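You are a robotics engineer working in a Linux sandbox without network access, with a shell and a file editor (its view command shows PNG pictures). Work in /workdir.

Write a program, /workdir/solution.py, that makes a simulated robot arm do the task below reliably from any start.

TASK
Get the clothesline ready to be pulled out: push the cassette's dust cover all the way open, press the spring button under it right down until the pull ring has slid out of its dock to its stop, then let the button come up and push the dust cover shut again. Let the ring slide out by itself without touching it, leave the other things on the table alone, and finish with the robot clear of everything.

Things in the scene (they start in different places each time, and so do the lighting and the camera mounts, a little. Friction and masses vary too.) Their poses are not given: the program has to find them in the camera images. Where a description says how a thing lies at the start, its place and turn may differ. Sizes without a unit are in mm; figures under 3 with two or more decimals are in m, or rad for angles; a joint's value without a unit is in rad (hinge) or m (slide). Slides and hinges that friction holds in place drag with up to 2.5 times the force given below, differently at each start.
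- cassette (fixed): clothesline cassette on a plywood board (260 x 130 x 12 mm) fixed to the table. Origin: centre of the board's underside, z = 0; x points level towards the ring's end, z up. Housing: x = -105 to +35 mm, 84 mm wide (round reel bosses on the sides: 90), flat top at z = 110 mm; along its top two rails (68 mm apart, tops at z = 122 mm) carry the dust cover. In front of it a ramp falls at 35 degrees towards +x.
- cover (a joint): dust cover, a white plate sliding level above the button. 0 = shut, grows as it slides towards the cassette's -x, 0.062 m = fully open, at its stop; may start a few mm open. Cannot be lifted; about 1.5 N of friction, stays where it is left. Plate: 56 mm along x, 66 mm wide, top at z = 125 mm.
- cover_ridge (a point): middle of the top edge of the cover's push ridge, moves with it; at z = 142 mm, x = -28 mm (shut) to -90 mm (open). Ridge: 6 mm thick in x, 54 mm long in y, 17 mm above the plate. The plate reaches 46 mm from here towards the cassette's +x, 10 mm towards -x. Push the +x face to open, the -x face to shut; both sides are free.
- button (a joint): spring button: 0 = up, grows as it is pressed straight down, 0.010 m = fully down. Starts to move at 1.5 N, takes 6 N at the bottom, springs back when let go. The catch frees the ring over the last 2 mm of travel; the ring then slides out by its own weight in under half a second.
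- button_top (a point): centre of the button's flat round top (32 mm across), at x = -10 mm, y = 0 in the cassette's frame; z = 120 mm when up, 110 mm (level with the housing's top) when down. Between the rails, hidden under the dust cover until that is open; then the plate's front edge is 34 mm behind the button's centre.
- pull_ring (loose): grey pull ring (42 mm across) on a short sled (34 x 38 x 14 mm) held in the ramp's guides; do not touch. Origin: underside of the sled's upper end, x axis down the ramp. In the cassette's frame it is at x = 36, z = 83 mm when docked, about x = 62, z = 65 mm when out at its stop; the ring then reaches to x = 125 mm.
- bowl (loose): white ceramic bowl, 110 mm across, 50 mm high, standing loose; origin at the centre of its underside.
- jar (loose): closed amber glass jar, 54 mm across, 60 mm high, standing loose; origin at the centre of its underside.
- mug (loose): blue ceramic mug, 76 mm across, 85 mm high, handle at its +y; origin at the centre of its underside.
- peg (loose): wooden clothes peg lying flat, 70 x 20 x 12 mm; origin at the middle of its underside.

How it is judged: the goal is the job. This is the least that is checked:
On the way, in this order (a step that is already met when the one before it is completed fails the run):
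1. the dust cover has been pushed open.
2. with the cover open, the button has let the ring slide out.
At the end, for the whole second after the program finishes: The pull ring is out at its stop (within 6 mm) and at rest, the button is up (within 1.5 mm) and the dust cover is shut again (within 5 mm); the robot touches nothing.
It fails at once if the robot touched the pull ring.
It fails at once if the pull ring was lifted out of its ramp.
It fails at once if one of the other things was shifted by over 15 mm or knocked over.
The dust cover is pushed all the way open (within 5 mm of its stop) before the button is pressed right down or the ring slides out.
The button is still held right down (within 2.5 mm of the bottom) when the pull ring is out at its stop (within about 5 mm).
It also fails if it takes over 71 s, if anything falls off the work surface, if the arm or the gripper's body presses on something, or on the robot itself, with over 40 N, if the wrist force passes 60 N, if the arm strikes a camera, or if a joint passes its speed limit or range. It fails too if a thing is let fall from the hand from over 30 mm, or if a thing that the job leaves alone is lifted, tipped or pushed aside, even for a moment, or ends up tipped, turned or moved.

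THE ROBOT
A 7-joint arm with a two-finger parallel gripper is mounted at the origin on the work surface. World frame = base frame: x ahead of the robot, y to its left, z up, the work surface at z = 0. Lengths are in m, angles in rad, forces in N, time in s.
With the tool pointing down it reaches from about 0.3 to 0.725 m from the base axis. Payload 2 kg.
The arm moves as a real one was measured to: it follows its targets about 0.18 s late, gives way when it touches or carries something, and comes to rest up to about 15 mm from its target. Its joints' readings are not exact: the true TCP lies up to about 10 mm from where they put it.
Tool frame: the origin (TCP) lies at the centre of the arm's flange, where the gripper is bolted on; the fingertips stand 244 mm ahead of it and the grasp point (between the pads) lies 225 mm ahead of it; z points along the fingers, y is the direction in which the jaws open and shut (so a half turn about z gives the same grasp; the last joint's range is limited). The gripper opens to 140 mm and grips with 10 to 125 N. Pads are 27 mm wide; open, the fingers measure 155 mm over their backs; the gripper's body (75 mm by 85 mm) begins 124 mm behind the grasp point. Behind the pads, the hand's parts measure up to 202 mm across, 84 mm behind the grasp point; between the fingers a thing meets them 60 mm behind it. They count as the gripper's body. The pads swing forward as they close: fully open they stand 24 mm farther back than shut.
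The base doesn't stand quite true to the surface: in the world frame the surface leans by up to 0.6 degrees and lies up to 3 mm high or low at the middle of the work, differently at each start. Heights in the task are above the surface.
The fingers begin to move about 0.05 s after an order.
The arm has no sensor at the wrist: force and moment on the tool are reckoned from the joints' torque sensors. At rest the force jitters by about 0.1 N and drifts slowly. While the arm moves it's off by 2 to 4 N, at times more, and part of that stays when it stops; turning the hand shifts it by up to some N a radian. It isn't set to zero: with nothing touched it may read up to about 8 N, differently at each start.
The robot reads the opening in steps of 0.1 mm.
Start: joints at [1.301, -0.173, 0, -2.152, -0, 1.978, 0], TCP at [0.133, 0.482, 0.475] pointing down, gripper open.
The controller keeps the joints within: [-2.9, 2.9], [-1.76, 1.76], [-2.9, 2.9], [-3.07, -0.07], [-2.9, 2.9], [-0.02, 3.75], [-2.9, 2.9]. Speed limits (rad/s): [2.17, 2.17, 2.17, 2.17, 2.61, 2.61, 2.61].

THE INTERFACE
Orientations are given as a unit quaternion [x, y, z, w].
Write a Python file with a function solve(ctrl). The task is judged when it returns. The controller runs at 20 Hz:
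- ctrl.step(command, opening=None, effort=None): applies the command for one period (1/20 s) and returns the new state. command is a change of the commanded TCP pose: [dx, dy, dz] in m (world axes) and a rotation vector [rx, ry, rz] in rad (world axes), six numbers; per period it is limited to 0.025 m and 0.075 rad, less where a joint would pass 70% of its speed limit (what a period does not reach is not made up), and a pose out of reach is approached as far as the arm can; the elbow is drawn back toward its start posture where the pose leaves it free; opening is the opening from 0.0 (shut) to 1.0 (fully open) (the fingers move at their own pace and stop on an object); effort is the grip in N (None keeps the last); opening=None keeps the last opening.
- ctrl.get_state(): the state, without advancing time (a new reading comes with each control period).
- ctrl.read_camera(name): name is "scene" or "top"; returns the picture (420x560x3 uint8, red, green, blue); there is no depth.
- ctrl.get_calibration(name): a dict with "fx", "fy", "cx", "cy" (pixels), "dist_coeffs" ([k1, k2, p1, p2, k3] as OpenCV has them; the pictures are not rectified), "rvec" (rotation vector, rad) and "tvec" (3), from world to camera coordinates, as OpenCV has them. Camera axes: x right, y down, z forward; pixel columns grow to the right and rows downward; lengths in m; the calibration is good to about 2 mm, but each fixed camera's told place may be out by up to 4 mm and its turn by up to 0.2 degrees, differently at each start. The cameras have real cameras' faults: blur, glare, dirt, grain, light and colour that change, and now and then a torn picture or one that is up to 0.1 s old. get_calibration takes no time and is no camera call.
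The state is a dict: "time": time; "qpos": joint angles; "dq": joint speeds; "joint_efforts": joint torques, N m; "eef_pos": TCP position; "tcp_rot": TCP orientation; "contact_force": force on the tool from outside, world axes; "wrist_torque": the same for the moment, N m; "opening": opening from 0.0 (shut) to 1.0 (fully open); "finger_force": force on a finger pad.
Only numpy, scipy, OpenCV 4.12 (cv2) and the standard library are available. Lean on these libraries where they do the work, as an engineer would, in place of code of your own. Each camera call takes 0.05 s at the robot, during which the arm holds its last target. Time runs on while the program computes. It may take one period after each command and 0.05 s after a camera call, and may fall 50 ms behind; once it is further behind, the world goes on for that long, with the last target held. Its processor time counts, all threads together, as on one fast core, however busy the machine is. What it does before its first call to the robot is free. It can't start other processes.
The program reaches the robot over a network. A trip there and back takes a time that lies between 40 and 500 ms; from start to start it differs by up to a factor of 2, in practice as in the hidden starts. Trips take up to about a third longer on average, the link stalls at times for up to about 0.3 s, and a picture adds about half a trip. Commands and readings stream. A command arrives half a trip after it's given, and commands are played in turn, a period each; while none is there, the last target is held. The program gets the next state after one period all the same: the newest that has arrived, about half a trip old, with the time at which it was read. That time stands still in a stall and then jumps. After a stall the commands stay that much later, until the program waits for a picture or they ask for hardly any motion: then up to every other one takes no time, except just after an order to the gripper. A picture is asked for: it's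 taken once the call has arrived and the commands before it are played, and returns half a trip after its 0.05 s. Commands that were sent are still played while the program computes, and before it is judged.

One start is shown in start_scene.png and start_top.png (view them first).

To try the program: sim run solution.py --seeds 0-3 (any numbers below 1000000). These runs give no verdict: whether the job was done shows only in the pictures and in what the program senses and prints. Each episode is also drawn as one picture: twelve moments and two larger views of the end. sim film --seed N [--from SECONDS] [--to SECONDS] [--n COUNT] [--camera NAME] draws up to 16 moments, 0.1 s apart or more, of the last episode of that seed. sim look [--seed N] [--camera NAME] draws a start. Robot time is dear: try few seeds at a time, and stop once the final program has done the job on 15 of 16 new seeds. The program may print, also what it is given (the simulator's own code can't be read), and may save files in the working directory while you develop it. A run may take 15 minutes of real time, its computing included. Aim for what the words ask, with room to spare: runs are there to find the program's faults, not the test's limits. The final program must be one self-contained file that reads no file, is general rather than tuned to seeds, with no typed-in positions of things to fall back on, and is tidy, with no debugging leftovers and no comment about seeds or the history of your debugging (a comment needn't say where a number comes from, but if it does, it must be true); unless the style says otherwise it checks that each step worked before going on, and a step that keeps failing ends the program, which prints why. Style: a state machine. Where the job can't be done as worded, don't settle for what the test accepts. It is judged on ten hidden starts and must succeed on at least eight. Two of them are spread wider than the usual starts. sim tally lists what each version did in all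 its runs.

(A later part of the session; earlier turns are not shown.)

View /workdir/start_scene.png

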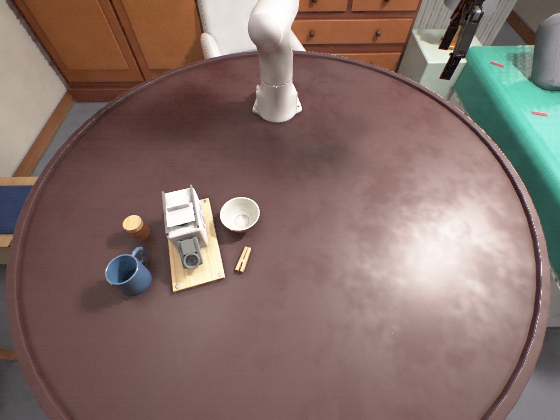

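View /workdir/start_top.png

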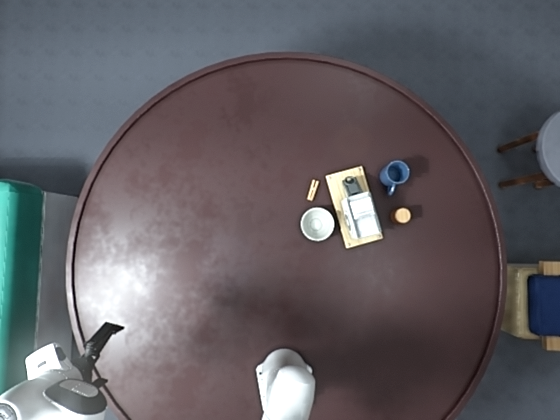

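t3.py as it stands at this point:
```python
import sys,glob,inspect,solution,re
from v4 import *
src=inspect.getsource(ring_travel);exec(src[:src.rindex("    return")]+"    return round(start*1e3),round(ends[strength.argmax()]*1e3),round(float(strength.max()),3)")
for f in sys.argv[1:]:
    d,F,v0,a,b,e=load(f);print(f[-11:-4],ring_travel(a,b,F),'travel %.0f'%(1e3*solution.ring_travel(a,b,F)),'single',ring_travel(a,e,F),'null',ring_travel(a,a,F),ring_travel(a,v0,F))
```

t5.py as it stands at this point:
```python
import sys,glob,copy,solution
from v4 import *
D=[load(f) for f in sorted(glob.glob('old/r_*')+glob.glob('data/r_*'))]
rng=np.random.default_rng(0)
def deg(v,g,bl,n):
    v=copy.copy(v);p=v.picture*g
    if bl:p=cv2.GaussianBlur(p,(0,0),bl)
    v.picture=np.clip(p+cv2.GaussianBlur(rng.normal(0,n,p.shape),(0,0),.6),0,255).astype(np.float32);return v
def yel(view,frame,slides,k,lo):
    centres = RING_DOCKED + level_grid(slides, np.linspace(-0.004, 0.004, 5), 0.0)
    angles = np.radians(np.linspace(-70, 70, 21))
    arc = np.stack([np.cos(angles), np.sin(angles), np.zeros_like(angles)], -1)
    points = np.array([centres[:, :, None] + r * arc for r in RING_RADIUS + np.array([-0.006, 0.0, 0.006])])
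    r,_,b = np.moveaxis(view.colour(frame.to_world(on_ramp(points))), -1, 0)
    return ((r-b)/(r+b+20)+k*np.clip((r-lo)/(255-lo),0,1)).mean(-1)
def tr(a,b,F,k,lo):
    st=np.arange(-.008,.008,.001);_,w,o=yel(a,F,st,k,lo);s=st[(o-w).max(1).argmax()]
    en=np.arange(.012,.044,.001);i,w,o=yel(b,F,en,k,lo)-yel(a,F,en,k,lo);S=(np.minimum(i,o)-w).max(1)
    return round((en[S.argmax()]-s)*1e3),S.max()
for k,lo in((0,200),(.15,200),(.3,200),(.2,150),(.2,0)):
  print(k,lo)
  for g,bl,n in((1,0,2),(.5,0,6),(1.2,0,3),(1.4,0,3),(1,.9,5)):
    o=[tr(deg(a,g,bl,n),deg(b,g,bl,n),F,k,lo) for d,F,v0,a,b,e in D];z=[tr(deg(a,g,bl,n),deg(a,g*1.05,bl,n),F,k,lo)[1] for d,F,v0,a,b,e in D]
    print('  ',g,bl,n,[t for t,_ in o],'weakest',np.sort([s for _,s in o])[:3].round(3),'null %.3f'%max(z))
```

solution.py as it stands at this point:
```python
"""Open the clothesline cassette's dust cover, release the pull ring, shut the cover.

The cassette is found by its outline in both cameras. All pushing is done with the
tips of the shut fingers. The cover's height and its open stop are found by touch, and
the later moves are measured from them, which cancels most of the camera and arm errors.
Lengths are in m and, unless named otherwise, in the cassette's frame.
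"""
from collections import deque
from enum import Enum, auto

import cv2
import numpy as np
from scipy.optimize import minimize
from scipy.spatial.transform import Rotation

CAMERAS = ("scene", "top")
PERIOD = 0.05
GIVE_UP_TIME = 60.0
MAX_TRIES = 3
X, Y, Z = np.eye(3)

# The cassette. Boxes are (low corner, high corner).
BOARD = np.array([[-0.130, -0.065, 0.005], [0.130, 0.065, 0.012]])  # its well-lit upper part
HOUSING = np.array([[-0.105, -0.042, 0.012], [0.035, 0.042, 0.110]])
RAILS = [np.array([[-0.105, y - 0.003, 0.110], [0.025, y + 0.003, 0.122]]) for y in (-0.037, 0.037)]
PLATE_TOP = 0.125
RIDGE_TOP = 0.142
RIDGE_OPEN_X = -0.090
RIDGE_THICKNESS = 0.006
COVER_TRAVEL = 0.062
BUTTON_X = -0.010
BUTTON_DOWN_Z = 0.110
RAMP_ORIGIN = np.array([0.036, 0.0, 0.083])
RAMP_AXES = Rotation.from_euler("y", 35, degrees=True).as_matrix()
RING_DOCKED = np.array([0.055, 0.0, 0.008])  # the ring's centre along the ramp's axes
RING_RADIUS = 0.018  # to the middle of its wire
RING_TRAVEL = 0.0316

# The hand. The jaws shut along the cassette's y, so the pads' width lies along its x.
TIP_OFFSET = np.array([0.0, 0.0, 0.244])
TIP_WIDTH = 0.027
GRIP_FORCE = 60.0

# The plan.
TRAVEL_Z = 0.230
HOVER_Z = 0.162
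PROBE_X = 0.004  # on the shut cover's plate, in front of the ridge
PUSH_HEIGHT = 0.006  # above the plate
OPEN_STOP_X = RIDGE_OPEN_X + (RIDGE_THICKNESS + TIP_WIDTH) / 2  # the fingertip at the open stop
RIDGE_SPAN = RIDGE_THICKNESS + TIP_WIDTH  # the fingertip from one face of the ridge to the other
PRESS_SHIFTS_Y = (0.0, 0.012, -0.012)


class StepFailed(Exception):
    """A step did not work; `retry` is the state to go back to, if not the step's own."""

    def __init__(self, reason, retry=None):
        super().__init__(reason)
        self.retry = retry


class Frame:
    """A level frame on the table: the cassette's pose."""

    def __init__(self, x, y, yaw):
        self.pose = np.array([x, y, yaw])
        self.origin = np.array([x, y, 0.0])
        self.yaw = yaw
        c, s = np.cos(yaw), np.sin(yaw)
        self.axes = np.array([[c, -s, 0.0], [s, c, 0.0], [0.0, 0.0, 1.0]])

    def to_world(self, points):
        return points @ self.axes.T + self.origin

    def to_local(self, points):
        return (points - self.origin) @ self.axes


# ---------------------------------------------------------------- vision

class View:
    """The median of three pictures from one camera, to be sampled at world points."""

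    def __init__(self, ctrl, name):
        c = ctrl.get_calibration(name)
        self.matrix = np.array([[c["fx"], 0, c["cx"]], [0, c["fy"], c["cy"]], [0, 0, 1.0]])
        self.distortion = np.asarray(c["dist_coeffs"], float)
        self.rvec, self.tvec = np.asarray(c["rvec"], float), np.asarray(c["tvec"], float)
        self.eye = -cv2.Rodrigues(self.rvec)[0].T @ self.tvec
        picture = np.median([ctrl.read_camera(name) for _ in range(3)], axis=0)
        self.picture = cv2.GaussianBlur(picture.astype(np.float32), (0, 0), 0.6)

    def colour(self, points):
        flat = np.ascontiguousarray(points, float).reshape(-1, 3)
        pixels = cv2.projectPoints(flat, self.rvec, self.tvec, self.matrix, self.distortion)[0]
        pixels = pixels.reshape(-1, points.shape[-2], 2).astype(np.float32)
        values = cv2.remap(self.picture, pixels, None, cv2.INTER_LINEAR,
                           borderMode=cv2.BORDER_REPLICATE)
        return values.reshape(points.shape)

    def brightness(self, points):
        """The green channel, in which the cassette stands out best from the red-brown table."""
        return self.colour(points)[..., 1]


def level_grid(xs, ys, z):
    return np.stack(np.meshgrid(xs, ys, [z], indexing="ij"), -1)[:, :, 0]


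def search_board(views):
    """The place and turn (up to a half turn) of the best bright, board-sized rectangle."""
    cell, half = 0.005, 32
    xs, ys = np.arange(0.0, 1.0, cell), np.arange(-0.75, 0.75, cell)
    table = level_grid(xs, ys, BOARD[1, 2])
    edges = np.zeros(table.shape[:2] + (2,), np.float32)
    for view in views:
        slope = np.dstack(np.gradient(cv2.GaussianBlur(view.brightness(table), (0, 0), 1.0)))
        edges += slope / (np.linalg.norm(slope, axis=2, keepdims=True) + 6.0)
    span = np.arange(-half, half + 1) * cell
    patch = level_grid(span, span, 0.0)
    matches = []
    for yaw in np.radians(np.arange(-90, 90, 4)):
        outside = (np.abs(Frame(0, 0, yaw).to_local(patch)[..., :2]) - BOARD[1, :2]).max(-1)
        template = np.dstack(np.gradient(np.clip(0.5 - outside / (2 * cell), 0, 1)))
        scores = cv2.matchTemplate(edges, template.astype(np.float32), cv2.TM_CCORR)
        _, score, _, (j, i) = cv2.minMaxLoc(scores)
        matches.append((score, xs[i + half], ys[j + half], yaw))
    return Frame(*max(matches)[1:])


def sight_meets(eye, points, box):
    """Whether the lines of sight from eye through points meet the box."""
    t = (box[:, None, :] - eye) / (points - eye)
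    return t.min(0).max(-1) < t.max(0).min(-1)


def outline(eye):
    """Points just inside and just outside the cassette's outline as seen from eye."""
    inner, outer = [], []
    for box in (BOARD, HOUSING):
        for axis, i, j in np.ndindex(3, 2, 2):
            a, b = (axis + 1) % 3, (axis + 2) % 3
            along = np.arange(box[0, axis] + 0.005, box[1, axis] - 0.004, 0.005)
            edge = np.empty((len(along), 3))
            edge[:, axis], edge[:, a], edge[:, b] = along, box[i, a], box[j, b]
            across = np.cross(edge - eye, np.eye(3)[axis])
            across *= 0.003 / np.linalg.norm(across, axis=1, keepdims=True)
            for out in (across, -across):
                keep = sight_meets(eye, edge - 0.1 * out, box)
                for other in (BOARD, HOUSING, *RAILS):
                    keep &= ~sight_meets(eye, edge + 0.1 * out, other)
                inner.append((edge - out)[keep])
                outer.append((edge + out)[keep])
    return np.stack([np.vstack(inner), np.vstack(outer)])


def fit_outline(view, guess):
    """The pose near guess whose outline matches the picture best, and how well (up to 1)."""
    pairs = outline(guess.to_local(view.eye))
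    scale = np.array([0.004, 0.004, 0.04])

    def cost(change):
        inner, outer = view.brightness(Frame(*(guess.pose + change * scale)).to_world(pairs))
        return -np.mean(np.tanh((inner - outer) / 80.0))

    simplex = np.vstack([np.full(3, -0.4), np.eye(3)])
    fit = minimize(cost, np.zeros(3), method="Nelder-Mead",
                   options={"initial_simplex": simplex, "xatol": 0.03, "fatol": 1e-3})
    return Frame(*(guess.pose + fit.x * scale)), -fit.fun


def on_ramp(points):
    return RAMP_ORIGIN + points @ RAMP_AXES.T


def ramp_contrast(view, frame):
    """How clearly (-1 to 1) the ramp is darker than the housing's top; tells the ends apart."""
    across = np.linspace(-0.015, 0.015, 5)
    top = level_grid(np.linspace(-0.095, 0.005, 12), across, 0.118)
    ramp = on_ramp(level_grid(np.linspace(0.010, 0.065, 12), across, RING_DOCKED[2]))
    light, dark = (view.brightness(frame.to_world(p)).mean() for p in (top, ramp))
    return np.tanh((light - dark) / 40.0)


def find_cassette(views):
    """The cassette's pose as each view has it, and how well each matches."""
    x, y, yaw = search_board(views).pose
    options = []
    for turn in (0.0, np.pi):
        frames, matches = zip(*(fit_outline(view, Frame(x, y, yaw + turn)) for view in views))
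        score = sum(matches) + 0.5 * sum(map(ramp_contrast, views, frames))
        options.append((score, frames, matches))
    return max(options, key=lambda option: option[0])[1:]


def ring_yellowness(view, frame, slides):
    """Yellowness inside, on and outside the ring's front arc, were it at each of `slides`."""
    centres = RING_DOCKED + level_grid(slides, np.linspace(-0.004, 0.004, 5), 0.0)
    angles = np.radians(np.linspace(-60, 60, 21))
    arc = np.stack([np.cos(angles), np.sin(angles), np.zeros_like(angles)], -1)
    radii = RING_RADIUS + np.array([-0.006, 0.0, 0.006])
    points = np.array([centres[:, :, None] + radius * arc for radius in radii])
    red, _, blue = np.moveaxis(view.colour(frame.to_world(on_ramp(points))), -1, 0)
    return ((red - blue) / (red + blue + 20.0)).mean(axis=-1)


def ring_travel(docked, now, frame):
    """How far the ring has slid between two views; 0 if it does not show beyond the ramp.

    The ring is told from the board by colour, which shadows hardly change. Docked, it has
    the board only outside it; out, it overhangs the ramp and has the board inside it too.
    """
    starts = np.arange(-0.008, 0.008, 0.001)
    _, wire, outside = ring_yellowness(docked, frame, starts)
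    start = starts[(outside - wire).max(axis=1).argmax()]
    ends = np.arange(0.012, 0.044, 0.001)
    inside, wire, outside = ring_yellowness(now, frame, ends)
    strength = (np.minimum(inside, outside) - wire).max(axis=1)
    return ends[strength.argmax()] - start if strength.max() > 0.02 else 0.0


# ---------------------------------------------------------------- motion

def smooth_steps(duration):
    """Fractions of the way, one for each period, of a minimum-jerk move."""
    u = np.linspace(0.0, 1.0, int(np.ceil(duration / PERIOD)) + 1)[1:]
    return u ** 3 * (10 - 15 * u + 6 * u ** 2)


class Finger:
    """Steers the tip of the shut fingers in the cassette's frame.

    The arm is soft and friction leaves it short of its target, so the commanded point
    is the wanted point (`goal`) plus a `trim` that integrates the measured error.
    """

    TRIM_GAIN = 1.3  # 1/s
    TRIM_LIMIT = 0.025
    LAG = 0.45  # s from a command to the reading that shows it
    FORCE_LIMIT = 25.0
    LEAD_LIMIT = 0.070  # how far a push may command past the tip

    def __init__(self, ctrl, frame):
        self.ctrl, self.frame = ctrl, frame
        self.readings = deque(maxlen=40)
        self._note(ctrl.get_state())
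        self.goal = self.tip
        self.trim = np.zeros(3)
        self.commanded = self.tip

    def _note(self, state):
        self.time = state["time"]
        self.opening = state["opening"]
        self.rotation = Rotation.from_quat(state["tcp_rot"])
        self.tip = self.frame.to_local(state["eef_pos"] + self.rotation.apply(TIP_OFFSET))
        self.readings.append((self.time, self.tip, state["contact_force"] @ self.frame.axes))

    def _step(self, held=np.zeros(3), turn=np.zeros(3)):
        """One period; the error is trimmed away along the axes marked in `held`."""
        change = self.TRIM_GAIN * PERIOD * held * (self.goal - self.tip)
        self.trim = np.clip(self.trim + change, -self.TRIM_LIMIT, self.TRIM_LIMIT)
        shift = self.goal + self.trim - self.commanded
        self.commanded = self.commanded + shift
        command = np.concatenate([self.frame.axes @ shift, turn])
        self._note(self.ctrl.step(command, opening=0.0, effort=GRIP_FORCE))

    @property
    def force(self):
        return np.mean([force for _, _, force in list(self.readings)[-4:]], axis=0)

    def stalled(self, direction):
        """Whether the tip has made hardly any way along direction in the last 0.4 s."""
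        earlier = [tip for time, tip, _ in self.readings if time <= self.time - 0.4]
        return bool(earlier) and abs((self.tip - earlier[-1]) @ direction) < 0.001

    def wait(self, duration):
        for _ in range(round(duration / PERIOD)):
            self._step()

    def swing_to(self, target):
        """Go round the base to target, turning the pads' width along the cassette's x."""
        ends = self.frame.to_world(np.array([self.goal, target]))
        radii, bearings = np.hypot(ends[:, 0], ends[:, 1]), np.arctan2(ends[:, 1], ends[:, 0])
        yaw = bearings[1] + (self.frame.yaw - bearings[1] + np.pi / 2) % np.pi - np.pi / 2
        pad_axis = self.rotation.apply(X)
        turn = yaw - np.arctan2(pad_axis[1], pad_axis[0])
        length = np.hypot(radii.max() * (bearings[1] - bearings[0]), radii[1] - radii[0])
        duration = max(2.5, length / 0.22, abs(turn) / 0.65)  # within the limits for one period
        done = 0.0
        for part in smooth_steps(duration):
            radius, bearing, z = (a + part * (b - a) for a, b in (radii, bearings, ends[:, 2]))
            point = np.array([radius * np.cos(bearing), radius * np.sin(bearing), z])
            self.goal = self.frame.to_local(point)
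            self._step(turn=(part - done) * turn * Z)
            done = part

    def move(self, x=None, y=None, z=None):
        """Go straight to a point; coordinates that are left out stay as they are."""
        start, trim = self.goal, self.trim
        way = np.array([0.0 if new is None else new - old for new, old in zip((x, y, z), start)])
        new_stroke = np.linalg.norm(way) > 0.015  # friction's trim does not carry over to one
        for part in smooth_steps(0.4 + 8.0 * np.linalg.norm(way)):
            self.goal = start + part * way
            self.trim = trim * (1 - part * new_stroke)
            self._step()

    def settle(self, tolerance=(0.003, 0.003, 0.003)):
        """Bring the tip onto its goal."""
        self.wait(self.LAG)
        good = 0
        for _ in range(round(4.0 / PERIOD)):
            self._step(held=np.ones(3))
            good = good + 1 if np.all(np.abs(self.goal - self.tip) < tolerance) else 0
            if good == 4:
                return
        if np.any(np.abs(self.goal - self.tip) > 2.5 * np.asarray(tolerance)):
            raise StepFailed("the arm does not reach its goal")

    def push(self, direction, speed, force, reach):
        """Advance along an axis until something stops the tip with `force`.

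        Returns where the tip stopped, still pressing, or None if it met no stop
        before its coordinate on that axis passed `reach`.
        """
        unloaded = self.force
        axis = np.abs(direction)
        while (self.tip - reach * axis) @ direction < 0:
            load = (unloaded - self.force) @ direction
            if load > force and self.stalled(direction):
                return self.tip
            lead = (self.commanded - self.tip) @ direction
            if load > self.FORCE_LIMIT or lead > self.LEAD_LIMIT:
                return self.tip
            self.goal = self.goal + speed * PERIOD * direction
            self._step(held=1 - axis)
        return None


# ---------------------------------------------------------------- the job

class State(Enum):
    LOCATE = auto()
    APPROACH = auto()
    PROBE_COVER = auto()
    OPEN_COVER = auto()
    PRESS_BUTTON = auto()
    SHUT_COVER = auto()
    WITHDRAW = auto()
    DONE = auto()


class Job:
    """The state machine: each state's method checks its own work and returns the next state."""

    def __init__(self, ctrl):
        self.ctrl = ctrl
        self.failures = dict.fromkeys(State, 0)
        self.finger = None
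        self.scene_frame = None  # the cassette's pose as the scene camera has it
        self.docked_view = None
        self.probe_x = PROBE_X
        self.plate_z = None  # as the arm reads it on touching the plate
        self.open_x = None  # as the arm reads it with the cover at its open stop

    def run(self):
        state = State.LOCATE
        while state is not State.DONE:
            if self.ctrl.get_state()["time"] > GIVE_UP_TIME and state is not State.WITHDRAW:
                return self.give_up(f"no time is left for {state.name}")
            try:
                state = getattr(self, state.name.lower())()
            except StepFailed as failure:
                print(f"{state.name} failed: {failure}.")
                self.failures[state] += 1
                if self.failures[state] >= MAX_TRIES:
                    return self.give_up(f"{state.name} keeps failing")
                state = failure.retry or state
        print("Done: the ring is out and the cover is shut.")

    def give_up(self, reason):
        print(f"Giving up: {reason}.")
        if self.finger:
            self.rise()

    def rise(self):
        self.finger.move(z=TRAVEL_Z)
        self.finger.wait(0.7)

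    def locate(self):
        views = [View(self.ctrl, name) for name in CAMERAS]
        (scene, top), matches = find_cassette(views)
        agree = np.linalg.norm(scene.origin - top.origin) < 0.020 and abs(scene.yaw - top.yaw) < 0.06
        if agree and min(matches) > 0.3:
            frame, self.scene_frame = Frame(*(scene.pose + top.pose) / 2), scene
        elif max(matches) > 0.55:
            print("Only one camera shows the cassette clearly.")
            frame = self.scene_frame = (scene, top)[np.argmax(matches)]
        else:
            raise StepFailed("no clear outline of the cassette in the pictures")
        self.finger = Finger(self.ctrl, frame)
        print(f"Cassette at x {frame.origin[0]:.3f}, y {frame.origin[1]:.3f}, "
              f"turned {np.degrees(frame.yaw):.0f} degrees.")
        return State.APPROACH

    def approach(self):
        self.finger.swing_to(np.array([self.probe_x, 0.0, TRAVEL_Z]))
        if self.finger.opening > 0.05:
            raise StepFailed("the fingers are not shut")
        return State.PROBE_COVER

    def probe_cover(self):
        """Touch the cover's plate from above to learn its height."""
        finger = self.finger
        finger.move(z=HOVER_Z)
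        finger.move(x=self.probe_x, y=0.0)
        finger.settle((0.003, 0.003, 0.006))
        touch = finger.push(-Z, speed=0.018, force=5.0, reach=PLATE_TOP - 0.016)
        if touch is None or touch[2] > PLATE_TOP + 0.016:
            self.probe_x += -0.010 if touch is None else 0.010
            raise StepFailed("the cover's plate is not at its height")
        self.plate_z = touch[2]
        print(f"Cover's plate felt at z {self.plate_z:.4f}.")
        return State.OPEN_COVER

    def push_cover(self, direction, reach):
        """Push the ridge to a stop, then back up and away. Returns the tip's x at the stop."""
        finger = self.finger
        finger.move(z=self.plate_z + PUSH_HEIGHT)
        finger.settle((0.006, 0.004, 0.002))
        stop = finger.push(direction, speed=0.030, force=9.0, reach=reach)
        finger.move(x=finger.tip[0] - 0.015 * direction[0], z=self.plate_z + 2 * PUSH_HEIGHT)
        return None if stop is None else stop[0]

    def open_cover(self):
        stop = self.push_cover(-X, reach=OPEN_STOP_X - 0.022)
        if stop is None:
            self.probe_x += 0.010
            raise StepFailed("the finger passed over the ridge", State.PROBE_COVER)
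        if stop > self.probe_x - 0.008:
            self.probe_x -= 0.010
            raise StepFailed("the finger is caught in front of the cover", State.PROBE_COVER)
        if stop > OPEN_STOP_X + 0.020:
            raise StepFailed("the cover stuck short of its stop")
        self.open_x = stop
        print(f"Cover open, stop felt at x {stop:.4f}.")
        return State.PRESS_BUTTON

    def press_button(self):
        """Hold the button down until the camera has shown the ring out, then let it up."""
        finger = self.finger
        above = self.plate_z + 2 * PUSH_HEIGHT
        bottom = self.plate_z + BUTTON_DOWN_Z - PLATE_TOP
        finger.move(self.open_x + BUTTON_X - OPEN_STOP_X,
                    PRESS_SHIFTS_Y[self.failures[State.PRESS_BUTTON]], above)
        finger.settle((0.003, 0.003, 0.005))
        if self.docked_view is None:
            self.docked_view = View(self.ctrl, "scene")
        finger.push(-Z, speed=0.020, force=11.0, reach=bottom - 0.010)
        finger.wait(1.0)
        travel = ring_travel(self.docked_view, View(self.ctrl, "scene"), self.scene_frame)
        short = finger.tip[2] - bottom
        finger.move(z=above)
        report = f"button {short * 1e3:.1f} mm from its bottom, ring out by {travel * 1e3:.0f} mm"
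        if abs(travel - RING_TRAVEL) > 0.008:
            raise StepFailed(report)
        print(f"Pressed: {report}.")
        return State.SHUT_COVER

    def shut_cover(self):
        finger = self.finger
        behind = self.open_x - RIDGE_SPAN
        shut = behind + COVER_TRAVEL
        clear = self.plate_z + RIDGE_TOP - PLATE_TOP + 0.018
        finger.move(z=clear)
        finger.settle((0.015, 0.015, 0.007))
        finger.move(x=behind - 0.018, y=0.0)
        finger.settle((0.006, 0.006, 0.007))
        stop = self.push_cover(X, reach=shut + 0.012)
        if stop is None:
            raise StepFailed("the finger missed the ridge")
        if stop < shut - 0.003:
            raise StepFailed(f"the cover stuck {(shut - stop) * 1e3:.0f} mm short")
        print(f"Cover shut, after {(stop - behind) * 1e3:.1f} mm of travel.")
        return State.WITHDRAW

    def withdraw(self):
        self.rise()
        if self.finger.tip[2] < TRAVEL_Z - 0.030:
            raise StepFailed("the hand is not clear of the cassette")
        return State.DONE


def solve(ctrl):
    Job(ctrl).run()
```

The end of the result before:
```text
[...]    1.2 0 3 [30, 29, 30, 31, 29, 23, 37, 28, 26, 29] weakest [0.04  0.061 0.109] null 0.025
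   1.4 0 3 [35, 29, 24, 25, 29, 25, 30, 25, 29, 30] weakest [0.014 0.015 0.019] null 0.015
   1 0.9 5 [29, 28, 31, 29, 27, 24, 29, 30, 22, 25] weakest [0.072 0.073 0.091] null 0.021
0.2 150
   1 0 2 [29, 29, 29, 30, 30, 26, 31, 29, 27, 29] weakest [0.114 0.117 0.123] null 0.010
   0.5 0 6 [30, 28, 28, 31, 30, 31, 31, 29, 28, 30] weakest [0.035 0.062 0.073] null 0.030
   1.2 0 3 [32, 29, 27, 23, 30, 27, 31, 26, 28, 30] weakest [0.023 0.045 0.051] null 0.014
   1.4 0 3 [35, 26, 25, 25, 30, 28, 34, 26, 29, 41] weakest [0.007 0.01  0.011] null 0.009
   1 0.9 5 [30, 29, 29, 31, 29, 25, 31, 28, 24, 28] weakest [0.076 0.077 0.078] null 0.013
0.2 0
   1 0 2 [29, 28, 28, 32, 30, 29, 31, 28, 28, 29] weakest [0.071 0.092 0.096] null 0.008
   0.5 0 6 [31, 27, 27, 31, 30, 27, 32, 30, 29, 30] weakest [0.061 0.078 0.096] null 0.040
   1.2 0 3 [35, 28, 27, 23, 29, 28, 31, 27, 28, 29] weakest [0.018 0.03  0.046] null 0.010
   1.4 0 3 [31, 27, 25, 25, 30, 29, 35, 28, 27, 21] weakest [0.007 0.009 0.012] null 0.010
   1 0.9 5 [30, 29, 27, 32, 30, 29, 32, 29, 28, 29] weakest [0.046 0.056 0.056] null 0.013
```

```bash
cd /workdir; python - <<'E'
s=open('solution.py').read()
def rep(a,b):
    global s
    assert s.count(a)==1,a
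    s=s.replace(a,b)
rep("np.linspace(-60, 60, 21)","np.linspace(-70, 70, 21)")
rep('''    return ((red - blue) / (red + blue + 20.0)).mean(axis=-1)''','''    washed_out = np.clip((red - 200.0) / 55.0, 0.0, 1.0)  # overexposed board loses its yellow
    return ((red - blue) / (red + blue + 20.0) + 0.15 * washed_out).mean(axis=-1)''')
rep("= ring_yellowness(now, frame, ends)","= ring_yellowness(now, frame, ends) - ring_yellowness(docked, frame, ends)")
rep("RING_TRAVEL = 0.0316","RING_TRAVEL = 0.031")
open('solution.py','w').write(s)
E
python t3.py old/r_* data/r_*; sed -n '/^# -* motion/,$p' solution.py; sim run solution.py --seeds 200-207
```

```text
0.00141 (-3, 27, 0.144) travel 30 single (-3, 28, 0.093) null (-3, 12, 0.0) (-3, 14, 0.003)
0.00663 (0, 30, 0.135) travel 30 single (0, 30, 0.132) null (0, 12, 0.0) (0, 41, 0.001)
0.00992 (2, 32, 0.102) travel 30 single (2, 32, 0.111) null (2, 12, 0.0) (2, 36, 0.006)
0.02595 (0, 29, 0.159) travel 29 single (0, 29, 0.143) null (0, 12, 0.0) (0, 32, 0.002)
0.02702 (0, 29, 0.135) travel 29 single (0, 29, 0.137) null (0, 12, 0.0) (0, 33, 0.007)
0.03934 (-1, 28, 0.112) travel 29 single (-1, 28, 0.125) null (-1, 12, 0.0) (-1, 31, 0.004)
0.04373 (1, 29, 0.169) travel 28 single (1, 28, 0.159) null (1, 12, 0.0) (1, 27, 0.002)
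0.00607 (-4, 26, 0.155) travel 30 single (-4, 25, 0.139) null (-4, 12, 0.0) (-4, 35, 0.005)
0.02354 (0, 29, 0.122) travel 29 single (0, 29, 0.12) null (0, 12, 0.0) (0, 42, 0.004)
0.03778 (-2, 29, 0.107) travel 31 single (-2, 29, 0.101) null (-2, 12, 0.0) (-2, 22, 0.001)
# ---------------------------------------------------------------- motion

def smooth_steps(duration):
    """Fractions of the way, one for each period, of a minimum-jerk move."""
    u = np.linspace(0.0, 1.0, int(np.ceil(duration / PERIOD)) + 1)[1:]
    return u ** 3 * (10 - 15 * u + 6 * u ** 2)


class Finger:
    """Steers the tip of the shut fingers in the cassette's frame.

    The arm is soft and friction leaves it short of its target, so the commanded point
    is the wanted point (`goal`) plus a `trim` that integrates the measured error.
    """

    TRIM_GAIN = 1.3  # 1/s
    TRIM_LIMIT = 0.025
    LAG = 0.45  # s from a command to the reading that shows it
    FORCE_LIMIT = 25.0
    LEAD_LIMIT = 0.070  # how far a push may command past the tip

    def __init__(self, ctrl, frame):
        self.ctrl, self.frame = ctrl, frame
        self.readings = deque(maxlen=40)
        self._note(ctrl.get_state())
        self.goal = self.tip
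        self.trim = np.zeros(3)
        self.commanded = self.tip

    def _note(self, state):
        self.time = state["time"]
        self.opening = state["opening"]
        self.rotation = Rotation.from_quat(state["tcp_rot"])
        self.tip = self.frame.to_local(state["eef_pos"] + self.rotation.apply(TIP_OFFSET))
        self.readings.append((self.time, self.tip, state["contact_force"] @ self.frame.axes))

    def _step(self, held=np.zeros(3), turn=np.zeros(3)):
        """One period; the error is trimmed away along the axes marked in `held`."""
        change = self.TRIM_GAIN * PERIOD * held * (self.goal - self.tip)
        self.trim = np.clip(self.trim + change, -self.TRIM_LIMIT, self.TRIM_LIMIT)
        shift = self.goal + self.trim - self.commanded
        self.commanded = self.commanded + shift
        command = np.concatenate([self.frame.axes @ shift, turn])
        self._note(self.ctrl.step(command, opening=0.0, effort=GRIP_FORCE))

    @property
    def force(self):
        return np.mean([force for _, _, force in list(self.readings)[-4:]], axis=0)

    def stalled(self, direction):
        """Whether the tip has made hardly any way along direction in the last 0.4 s."""
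        earlier = [tip for time, tip, _ in self.readings if time <= self.time - 0.4]
        return bool(earlier) and abs((self.tip - earlier[-1]) @ direction) < 0.001

    def wait(self, duration):
        for _ in range(round(duration / PERIOD)):
            self._step()

    def swing_to(self, target):
        """Go round the base to target, turning the pads' width along the cassette's x."""
        ends = self.frame.to_world(np.array([self.goal, target]))
        radii, bearings = np.hypot(ends[:, 0], ends[:, 1]), np.arctan2(ends[:, 1], ends[:, 0])
        yaw = bearings[1] + (self.frame.yaw - bearings[1] + np.pi / 2) % np.pi - np.pi / 2
        pad_axis = self.rotation.apply(X)
        turn = yaw - np.arctan2(pad_axis[1], pad_axis[0])
        length = np.hypot(radii.max() * (bearings[1] - bearings[0]), radii[1] - radii[0])
        duration = max(2.5, length / 0.22, abs(turn) / 0.65)  # within the limits for one period
        done = 0.0
        for part in smooth_steps(duration):
            radius, bearing, z = (a + part * (b - a) for a, b in (radii, bearings, ends[:, 2]))
            point = np.array([radius * np.cos(bearing), radius * np.sin(bearing), z])
            self.goal = self.frame.to_local(point)
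            self._step(turn=(part - done) * turn * Z)
            done = part

    def move(self, x=None, y=None, z=None):
        """Go straight to a point; coordinates that are left out stay as they are."""
        start, trim = self.goal, self.trim
        way = np.array([0.0 if new is None else new - old for new, old in zip((x, y, z), start)])
        new_stroke = np.linalg.norm(way) > 0.015  # friction's trim does not carry over to one
        for part in smooth_steps(0.4 + 8.0 * np.linalg.norm(way)):
            self.goal = start + part * way
            self.trim = trim * (1 - part * new_stroke)
            self._step()

    def settle(self, tolerance=(0.003, 0.003, 0.003)):
        """Bring the tip onto its goal."""
        self.wait(self.LAG)
        good = 0
        for _ in range(round(4.0 / PERIOD)):
            self._step(held=np.ones(3))
            good = good + 1 if np.all(np.abs(self.goal - self.tip) < tolerance) else 0
            if good == 4:
                return
        if np.any(np.abs(self.goal - self.tip) > 2.5 * np.asarray(tolerance)):
            raise StepFailed("the arm does not reach its goal")

    def push(self, direction, speed, force, reach):
        """Advance along an axis until something stops the tip with `force`.

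        Returns where the tip stopped, still pressing, or None if it met no stop
        before its coordinate on that axis passed `reach`.
        """
        unloaded = self.force
        axis = np.abs(direction)
        while (self.tip - reach * axis) @ direction < 0:
            load = (unloaded - self.force) @ direction
            if load > force and self.stalled(direction):
                return self.tip
            lead = (self.commanded - self.tip) @ direction
            if load > self.FORCE_LIMIT or lead > self.LEAD_LIMIT:
                return self.tip
            self.goal = self.goal + speed * PERIOD * direction
            self._step(held=1 - axis)
        return None


# ---------------------------------------------------------------- the job

class State(Enum):
    LOCATE = auto()
    APPROACH = auto()
    PROBE_COVER = auto()
    OPEN_COVER = auto()
    PRESS_BUTTON = auto()
    SHUT_COVER = auto()
    WITHDRAW = auto()
    DONE = auto()


class Job:
    """The state machine: each state's method checks its own work and returns the next state."""

    def __init__(self, ctrl):
        self.ctrl = ctrl
        self.failures = dict.fromkeys(State, 0)
        self.finger = None
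        self.scene_frame = None  # the cassette's pose as the scene camera has it
        self.docked_view = None
        self.probe_x = PROBE_X
        self.plate_z = None  # as the arm reads it on touching the plate
        self.open_x = None  # as the arm reads it with the cover at its open stop

    def run(self):
        state = State.LOCATE
        while state is not State.DONE:
            if self.ctrl.get_state()["time"] > GIVE_UP_TIME and state is not State.WITHDRAW:
                return self.give_up(f"no time is left for {state.name}")
            try:
                state = getattr(self, state.name.lower())()
            except StepFailed as failure:
                print(f"{state.name} failed: {failure}.")
                self.failures[state] += 1
                if self.failures[state] >= MAX_TRIES:
                    return self.give_up(f"{state.name} keeps failing")
                state = failure.retry or state
        print("Done: the ring is out and the cover is shut.")

    def give_up(self, reason):
        print(f"Giving up: {reason}.")
        if self.finger:
            self.rise()

    def rise(self):
        self.finger.move(z=TRAVEL_Z)
        self.finger.wait(0.7)

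    def locate(self):
        views = [View(self.ctrl, name) for name in CAMERAS]
        (scene, top), matches = find_cassette(views)
        agree = np.linalg.norm(scene.origin - top.origin) < 0.020 and abs(scene.yaw - top.yaw) < 0.06
        if agree and min(matches) > 0.3:
            frame, self.scene_frame = Frame(*(scene.pose + top.pose) / 2), scene
        elif max(matches) > 0.55:
            print("Only one camera shows the cassette clearly.")
            frame = self.scene_frame = (scene, top)[np.argmax(matches)]
        else:
            raise StepFailed("no clear outline of the cassette in the pictures")
        self.finger = Finger(self.ctrl, frame)
        print(f"Cassette at x {frame.origin[0]:.3f}, y {frame.origin[1]:.3f}, "
              f"turned {np.degrees(frame.yaw):.0f} degrees.")
        return State.APPROACH

    def approach(self):
        self.finger.swing_to(np.array([self.probe_x, 0.0, TRAVEL_Z]))
        if self.finger.opening > 0.05:
            raise StepFailed("the fingers are not shut")
        return State.PROBE_COVER

    def probe_cover(self):
        """Touch the cover's plate from above to learn its height."""
        finger = self.finger
        finger.move(z=HOVER_Z)
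        finger.move(x=self.probe_x, y=0.0)
        finger.settle((0.003, 0.003, 0.006))
        touch = finger.push(-Z, speed=0.018, force=5.0, reach=PLATE_TOP - 0.016)
        if touch is None or touch[2] > PLATE_TOP + 0.016:
            self.probe_x += -0.010 if touch is None else 0.010
            raise StepFailed("the cover's plate is not at its height")
        self.plate_z = touch[2]
        print(f"Cover's plate felt at z {self.plate_z:.4f}.")
        return State.OPEN_COVER

    def push_cover(self, direction, reach):
        """Push the ridge to a stop, then back up and away. Returns the tip's x at the stop."""
        finger = self.finger
        finger.move(z=self.plate_z + PUSH_HEIGHT)
        finger.settle((0.006, 0.004, 0.002))
        stop = finger.push(direction, speed=0.030, force=9.0, reach=reach)
        finger.move(x=finger.tip[0] - 0.015 * direction[0], z=self.plate_z + 2 * PUSH_HEIGHT)
        return None if stop is None else stop[0]

    def open_cover(self):
        stop = self.push_cover(-X, reach=OPEN_STOP_X - 0.022)
        if stop is None:
            self.probe_x += 0.010
            raise StepFailed("the finger passed over the ridge", State.PROBE_COVER)
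        if stop > self.probe_x - 0.008:
            self.probe_x -= 0.010
            raise StepFailed("the finger is caught in front of the cover", State.PROBE_COVER)
        if stop > OPEN_STOP_X + 0.020:
            raise StepFailed("the cover stuck short of its stop")
        self.open_x = stop
        print(f"Cover open, stop felt at x {stop:.4f}.")
        return State.PRESS_BUTTON

    def press_button(self):
        """Hold the button down until the camera has shown the ring out, then let it up."""
        finger = self.finger
        above = self.plate_z + 2 * PUSH_HEIGHT
        bottom = self.plate_z + BUTTON_DOWN_Z - PLATE_TOP
        finger.move(self.open_x + BUTTON_X - OPEN_STOP_X,
                    PRESS_SHIFTS_Y[self.failures[State.PRESS_BUTTON]], above)
        finger.settle((0.003, 0.003, 0.005))
        if self.docked_view is None:
            self.docked_view = View(self.ctrl, "scene")
        finger.push(-Z, speed=0.020, force=11.0, reach=bottom - 0.010)
        finger.wait(1.0)
        travel = ring_travel(self.docked_view, View(self.ctrl, "scene"), self.scene_frame)
        short = finger.tip[2] - bottom
        finger.move(z=above)
        report = f"button {short * 1e3:.1f} mm from its bottom, ring out by {travel * 1e3:.0f} mm"
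        if abs(travel - RING_TRAVEL) > 0.008:
            raise StepFailed(report)
        print(f"Pressed: {report}.")
        return State.SHUT_COVER

    def shut_cover(self):
        finger = self.finger
        behind = self.open_x - RIDGE_SPAN
        shut = behind + COVER_TRAVEL
        clear = self.plate_z + RIDGE_TOP - PLATE_TOP + 0.018
        finger.move(z=clear)
        finger.settle((0.015, 0.015, 0.007))
        finger.move(x=behind - 0.018, y=0.0)
        finger.settle((0.006, 0.006, 0.007))
        stop = self.push_cover(X, reach=shut + 0.012)
        if stop is None:
            raise StepFailed("the finger missed the ridge")
        if stop < shut - 0.003:
            raise StepFailed(f"the cover stuck {(shut - stop) * 1e3:.0f} mm short")
        print(f"Cover shut, after {(stop - behind) * 1e3:.1f} mm of travel.")
        return State.WITHDRAW

    def withdraw(self):
        self.rise()
        if self.finger.tip[2] < TRAVEL_Z - 0.030:
            raise StepFailed("the hand is not clear of the cassette")
        return State.DONE


def solve(ctrl):
    Job(ctrl).run()
seed 200: ran (37.4 s, 0.22 s of it while the program computed)
  peaks (forces smoothed over 0.04 s; joint_speed as a share of its limit): {'wrist_N': 14.38, 'joint_speed': 0.22}
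  printed:
    Cassette at x 0.526, y 0.053, turned -33 degrees.
    Cover's plate felt at z 0.1303.
    Cover open, stop felt at x -0.0672.
    Pressed: button -0.1 mm from its bottom, ring out by 28 mm.
    Cover shut, after 63.6 mm of travel.
    Done: the ring is out and the cover is shut.
seed 201: ran (40.28 s, 0.19 s of it while the program computed)
  peaks (forces smoothed over 0.04 s; joint_speed as a share of its limit): {'wrist_N': 17.08, 'joint_speed': 0.22}
  printed:
    Cassette at x 0.520, y 0.042, turned 9 degrees.
    Cover's plate felt at z 0.1267.
    Cover open, stop felt at x -0.0712.
    Pressed: button -0.1 mm from its bottom, ring out by 30 mm.
    Cover shut, after 63.2 mm of travel.
    Done: the ring is out and the cover is shut.
seed 202: ran (38.96 s, 0.23 s of it while the program computed)
  peaks (forces smoothed over 0.04 s; joint_speed as a share of its limit): {'wrist_N': 17.06, 'joint_speed': 0.22}
  printed:
    Cassette at x 0.524, y -0.012, turned 19 degrees.
    Cover's plate felt at z 0.1270.
    Cover open, stop felt at x -0.0735.
    Pressed: button -0.1 mm from its bottom, ring out by 28 mm.
    Cover shut, after 63.1 mm of travel.
    Done: the ring is out and the cover is shut.
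seed 203: ran (39.19 s, 0.23 s of it while the program computed)
  peaks (forces smoothed over 0.04 s; joint_speed as a share of its limit): {'wrist_N': 14.67, 'joint_speed': 0.21}
  printed:
    Cassette at x 0.556, y 0.056, turned -28 degrees.
    Cover's plate felt at z 0.1309.
    Cover open, stop felt at x -0.0672.
    Pressed: button -0.0 mm from its bottom, ring out by 28 mm.
    Cover shut, after 63.7 mm of travel.
    Done: the ring is out and the cover is shut.
seed 204: ran (39.41 s, 0.23 s of it while the program computed)
  peaks (forces smoothed over 0.04 s; joint_speed as a share of its limit): {'wrist_N': 14.01, 'joint_speed': 0.19}
  printed:
    Cassette at x 0.577, y 0.167, turned -28 degrees.
    Cover's plate felt at z 0.1321.
    Cover open, stop felt at x -0.0679.
    Pressed: button -0.1 mm from its bottom, ring out by 30 mm.
    Cover shut, after 63.9 mm of travel.
    Done: the ring is out and the cover is shut.
seed 205: ran (37.47 s, 0.21 s of it while the program computed)
  peaks (forces smoothed over 0.04 s; joint_speed as a share of its limit): {'wrist_N': 16.04, 'joint_speed': 0.21}
  printed:
    Cassette at x 0.622, y -0.000, turned -32 degrees.
    Cover's plate felt at z 0.1299.
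    Cover open, stop felt at x -0.0656.
    Pressed: button -0.1 mm from its bottom, ring out by 31 mm.
    Cover shut, after 63.7 mm of travel.
    Done: the ring is out and the cover is shut.
seed 206: ran (39.13 s, 0.21 s of it while the program computed)
  peaks (forces smoothed over 0.04 s; joint_speed as a share of its limit): {'wrist_N': 14.35, 'joint_speed': 0.24}
  printed:
    Cassette at x 0.624, y 0.000, turned -18 degrees.
    Cover's plate felt at z 0.1279.
    Cover open, stop felt at x -0.0674.
    Pressed: button -0.1 mm from its bottom, ring out by 31 mm.
    Cover shut, after 63.4 mm of travel.
    Done: the ring is out and the cover is shut.
seed 207: ran (39.78 s, 0.23 s of it while the program computed)
  peaks (forces smoothed over 0.04 s; joint_speed as a share of its limit): {'wrist_N': 18.35, 'joint_speed': 0.24}
  printed:
    Cassette at x 0.453, y 0.026, turned 8 degrees.
    Cover's plate felt at z 0.1319.
    Cover open, stop felt at x -0.0626.
    Pressed: button -0.0 mm from its bottom, ring out by 29 mm.
    Cover shut, after 63.3 mm of travel.
    Done: the ring is out and the cover is shut.
seed 200 drawn, picture: /workdir/pics/film_39_200.png
seed 201 drawn, picture: /workdir/pics/film_39_201.png
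seed 202 drawn, picture: /workdir/pics/film_39_202.png
seed 203 drawn, picture: /workdir/pics/film_39_203.png
seed 204 drawn, picture: /workdir/pics/film_39_204.png
seed 205 drawn, picture: /workdir/pics/film_39_205.png
seed 206 drawn, picture: /workdir/pics/film_39_206.png
seed 207 drawn, picture: /workdir/pics/film_39_207.png
8 run
```

```bash
cd /workdir; sim run solution.py --seeds 208-215 | grep -v drawn; python - <<'E'
import cv2,glob,numpy as np
t=[]
for s in range(200,216):
    im=cv2.imread(sorted(glob.glob(f'pics/film_*_{s}.png'))[-1]);H=im.shape[0]
    c=cv2.resize(im[H-330:H-80,760:1060],None,fx=1.6,fy=1.6,interpolation=cv2.INTER_CUBIC);cv2.putText(c,str(s),(5,25),0,.8,(0,255,255),2);t.append(c)
cv2.imwrite('z.png',np.vstack([np.hstack(t[i:i+4]) for i in range(0,16,4)]))
E
sim tally
```

View /workdir/z.png

```text
seed 208: ran (38.58 s, 0.24 s of it while the program computed)
  peaks (forces smoothed over 0.04 s; joint_speed as a share of its limit): {'wrist_N': 14.25, 'joint_speed': 0.22}
  printed:
    Cassette at x 0.561, y 0.008, turned 5 degrees.
    Cover's plate felt at z 0.1300.
    Cover open, stop felt at x -0.0688.
    Pressed: button -0.0 mm from its bottom, ring out by 31 mm.
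    Cover shut, after 63.0 mm of travel.
    Done: the ring is out and the cover is shut.
seed 209: ran (37.94 s, 0.22 s of it while the program computed)
  peaks (forces smoothed over 0.04 s; joint_speed as a share of its limit): {'wrist_N': 15.94, 'joint_speed': 0.2}
  printed:
    Cassette at x 0.671, y 0.059, turned -50 degrees.
    Cover's plate felt at z 0.1308.
    Cover open, stop felt at x -0.0675.
    Pressed: button -0.3 mm from its bottom, ring out by 28 mm.
    Cover shut, after 64.0 mm of travel.
    Done: the ring is out and the cover is shut.
seed 210: ran (39.92 s, 0.23 s of it while the program computed)
  peaks (forces smoothed over 0.04 s; joint_speed as a share of its limit): {'wrist_N': 15.71, 'joint_speed': 0.22}
  printed:
    Cassette at x 0.507, y -0.013, turned 12 degrees.
    Cover's plate felt at z 0.1283.
    Cover open, stop felt at x -0.0688.
    Pressed: button -0.0 mm from its bottom, ring out by 30 mm.
    Cover shut, after 63.1 mm of travel.
    Done: the ring is out and the cover is shut.
seed 211: ran (39.34 s, 0.23 s of it while the program computed)
  peaks (forces smoothed over 0.04 s; joint_speed as a share of its limit): {'wrist_N': 15.12, 'joint_speed': 0.22}
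  printed:
    Cassette at x 0.599, y -0.071, turned 15 degrees.
    Cover's plate felt at z 0.1281.
    Cover open, stop felt at x -0.0680.
    Pressed: button -0.1 mm from its bottom, ring out by 29 mm.
    Cover shut, after 62.9 mm of travel.
    Done: the ring is out and the cover is shut.
seed 212: ran (38.9 s, 0.23 s of it while the program computed)
  peaks (forces smoothed over 0.04 s; joint_speed as a share of its limit): {'wrist_N': 16.35, 'joint_speed': 0.21}
  printed:
    Cassette at x 0.589, y -0.068, turned 29 degrees.
    Cover's plate felt at z 0.1328.
    Cover open, stop felt at x -0.0752.
    Pressed: button -0.3 mm from its bottom, ring out by 29 mm.
    Cover shut, after 63.1 mm of travel.
    Done: the ring is out and the cover is shut.
seed 213: ran (38.67 s, 0.21 s of it while the program computed)
  peaks (forces smoothed over 0.04 s; joint_speed as a share of its limit): {'wrist_N': 15.11, 'joint_speed': 0.21}
  printed:
    Cassette at x 0.541, y 0.038, turned -11 degrees.
    Cover's plate felt at z 0.1302.
    Cover open, stop felt at x -0.0669.
    Pressed: button -0.1 mm from its bottom, ring out by 28 mm.
    Cover shut, after 63.3 mm of travel.
    Done: the ring is out and the cover is shut.
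seed 214: ran (40.88 s, 0.19 s of it while the program computed)
  peaks (forces smoothed over 0.04 s; joint_speed as a share of its limit): {'wrist_N': 13.74, 'joint_speed': 0.22}
  printed:
    Cassette at x 0.654, y 0.047, turned 42 degrees.
    Cover's plate felt at z 0.1313.
    Cover open, stop felt at x -0.0755.
    Pressed: button -0.2 mm from its bottom, ring out by 29 mm.
    Cover shut, after 63.0 mm of travel.
    Done: the ring is out and the cover is shut.
seed 215: ran (41.31 s, 0.23 s of it while the program computed)
  peaks (forces smoothed over 0.04 s; joint_speed as a share of its limit): {'wrist_N': 14.76, 'joint_speed': 0.23}
  printed:
    Cassette at x 0.639, y -0.208, turned 36 degrees.
    Cover's plate felt at z 0.1297.
    Cover open, stop felt at x -0.0800.
    Pressed: button -0.1 mm from its bottom, ring out by 28 mm.
    Cover shut, after 63.3 mm of travel.
    Done: the ring is out and the cover is shut.
8 run
version 1, grab.py: 10 runs, on seeds 0-9; peak wrist force 0 N, highest fall 0 mm, largest shift of a thing to be left alone 0 mm
version 2, exp.py: 2 runs, on seeds 0-1; peak wrist force 15 N, highest fall 1 mm, largest shift of a thing to be left alone 0 mm
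version 3, dev.py: 4 runs, on seeds 0,2,6,9; peak wrist force 16 N, highest fall 2 mm, largest shift of a thing to be left alone 0 mm
version 4, dev.py: 4 runs, on seeds 0-1,7-8; peak wrist force 16 N, highest fall 2 mm, largest shift of a thing to be left alone 0 mm
version 5, solution.py: 8 runs, on seeds 100-107; peak wrist force 20 N, highest fall 2 mm, largest shift of a thing to be left alone 0 mm
version 6, dev.py: 3 runs, on seeds 102-104; peak wrist force 20 N, highest fall 2 mm, largest shift of a thing to be left alone 0 mm
version 7, solution.py as it stands: 16 runs, on seeds 200-215; peak wrist force 18 N, highest fall 2 mm, largest shift of a thing to be left alone 0 mm
```

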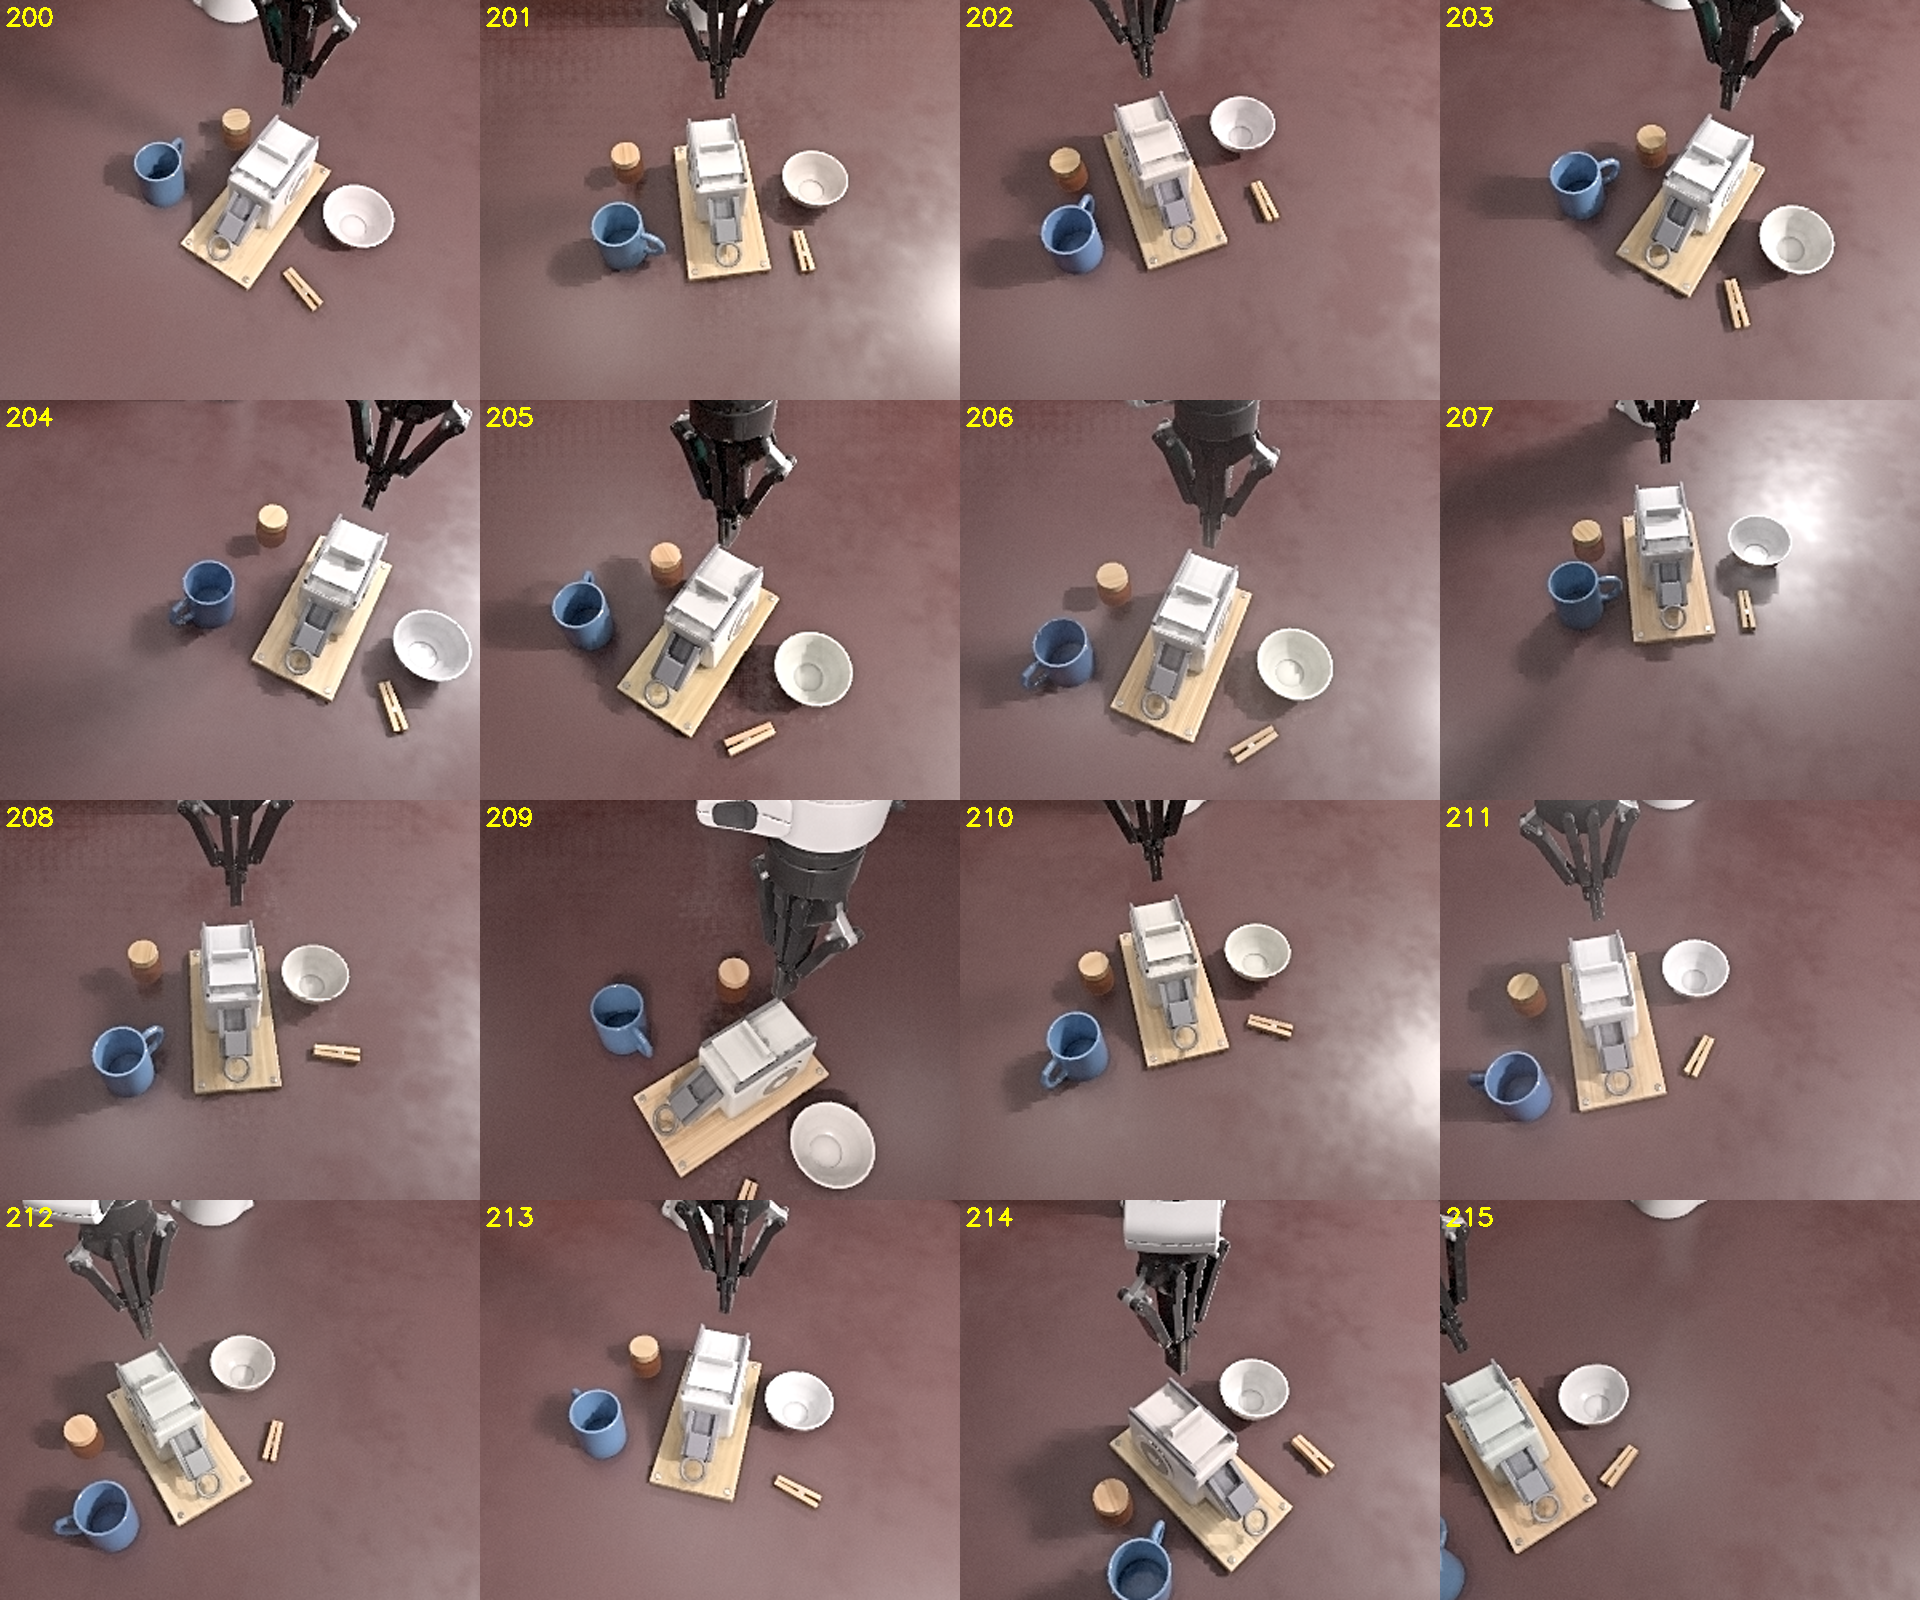

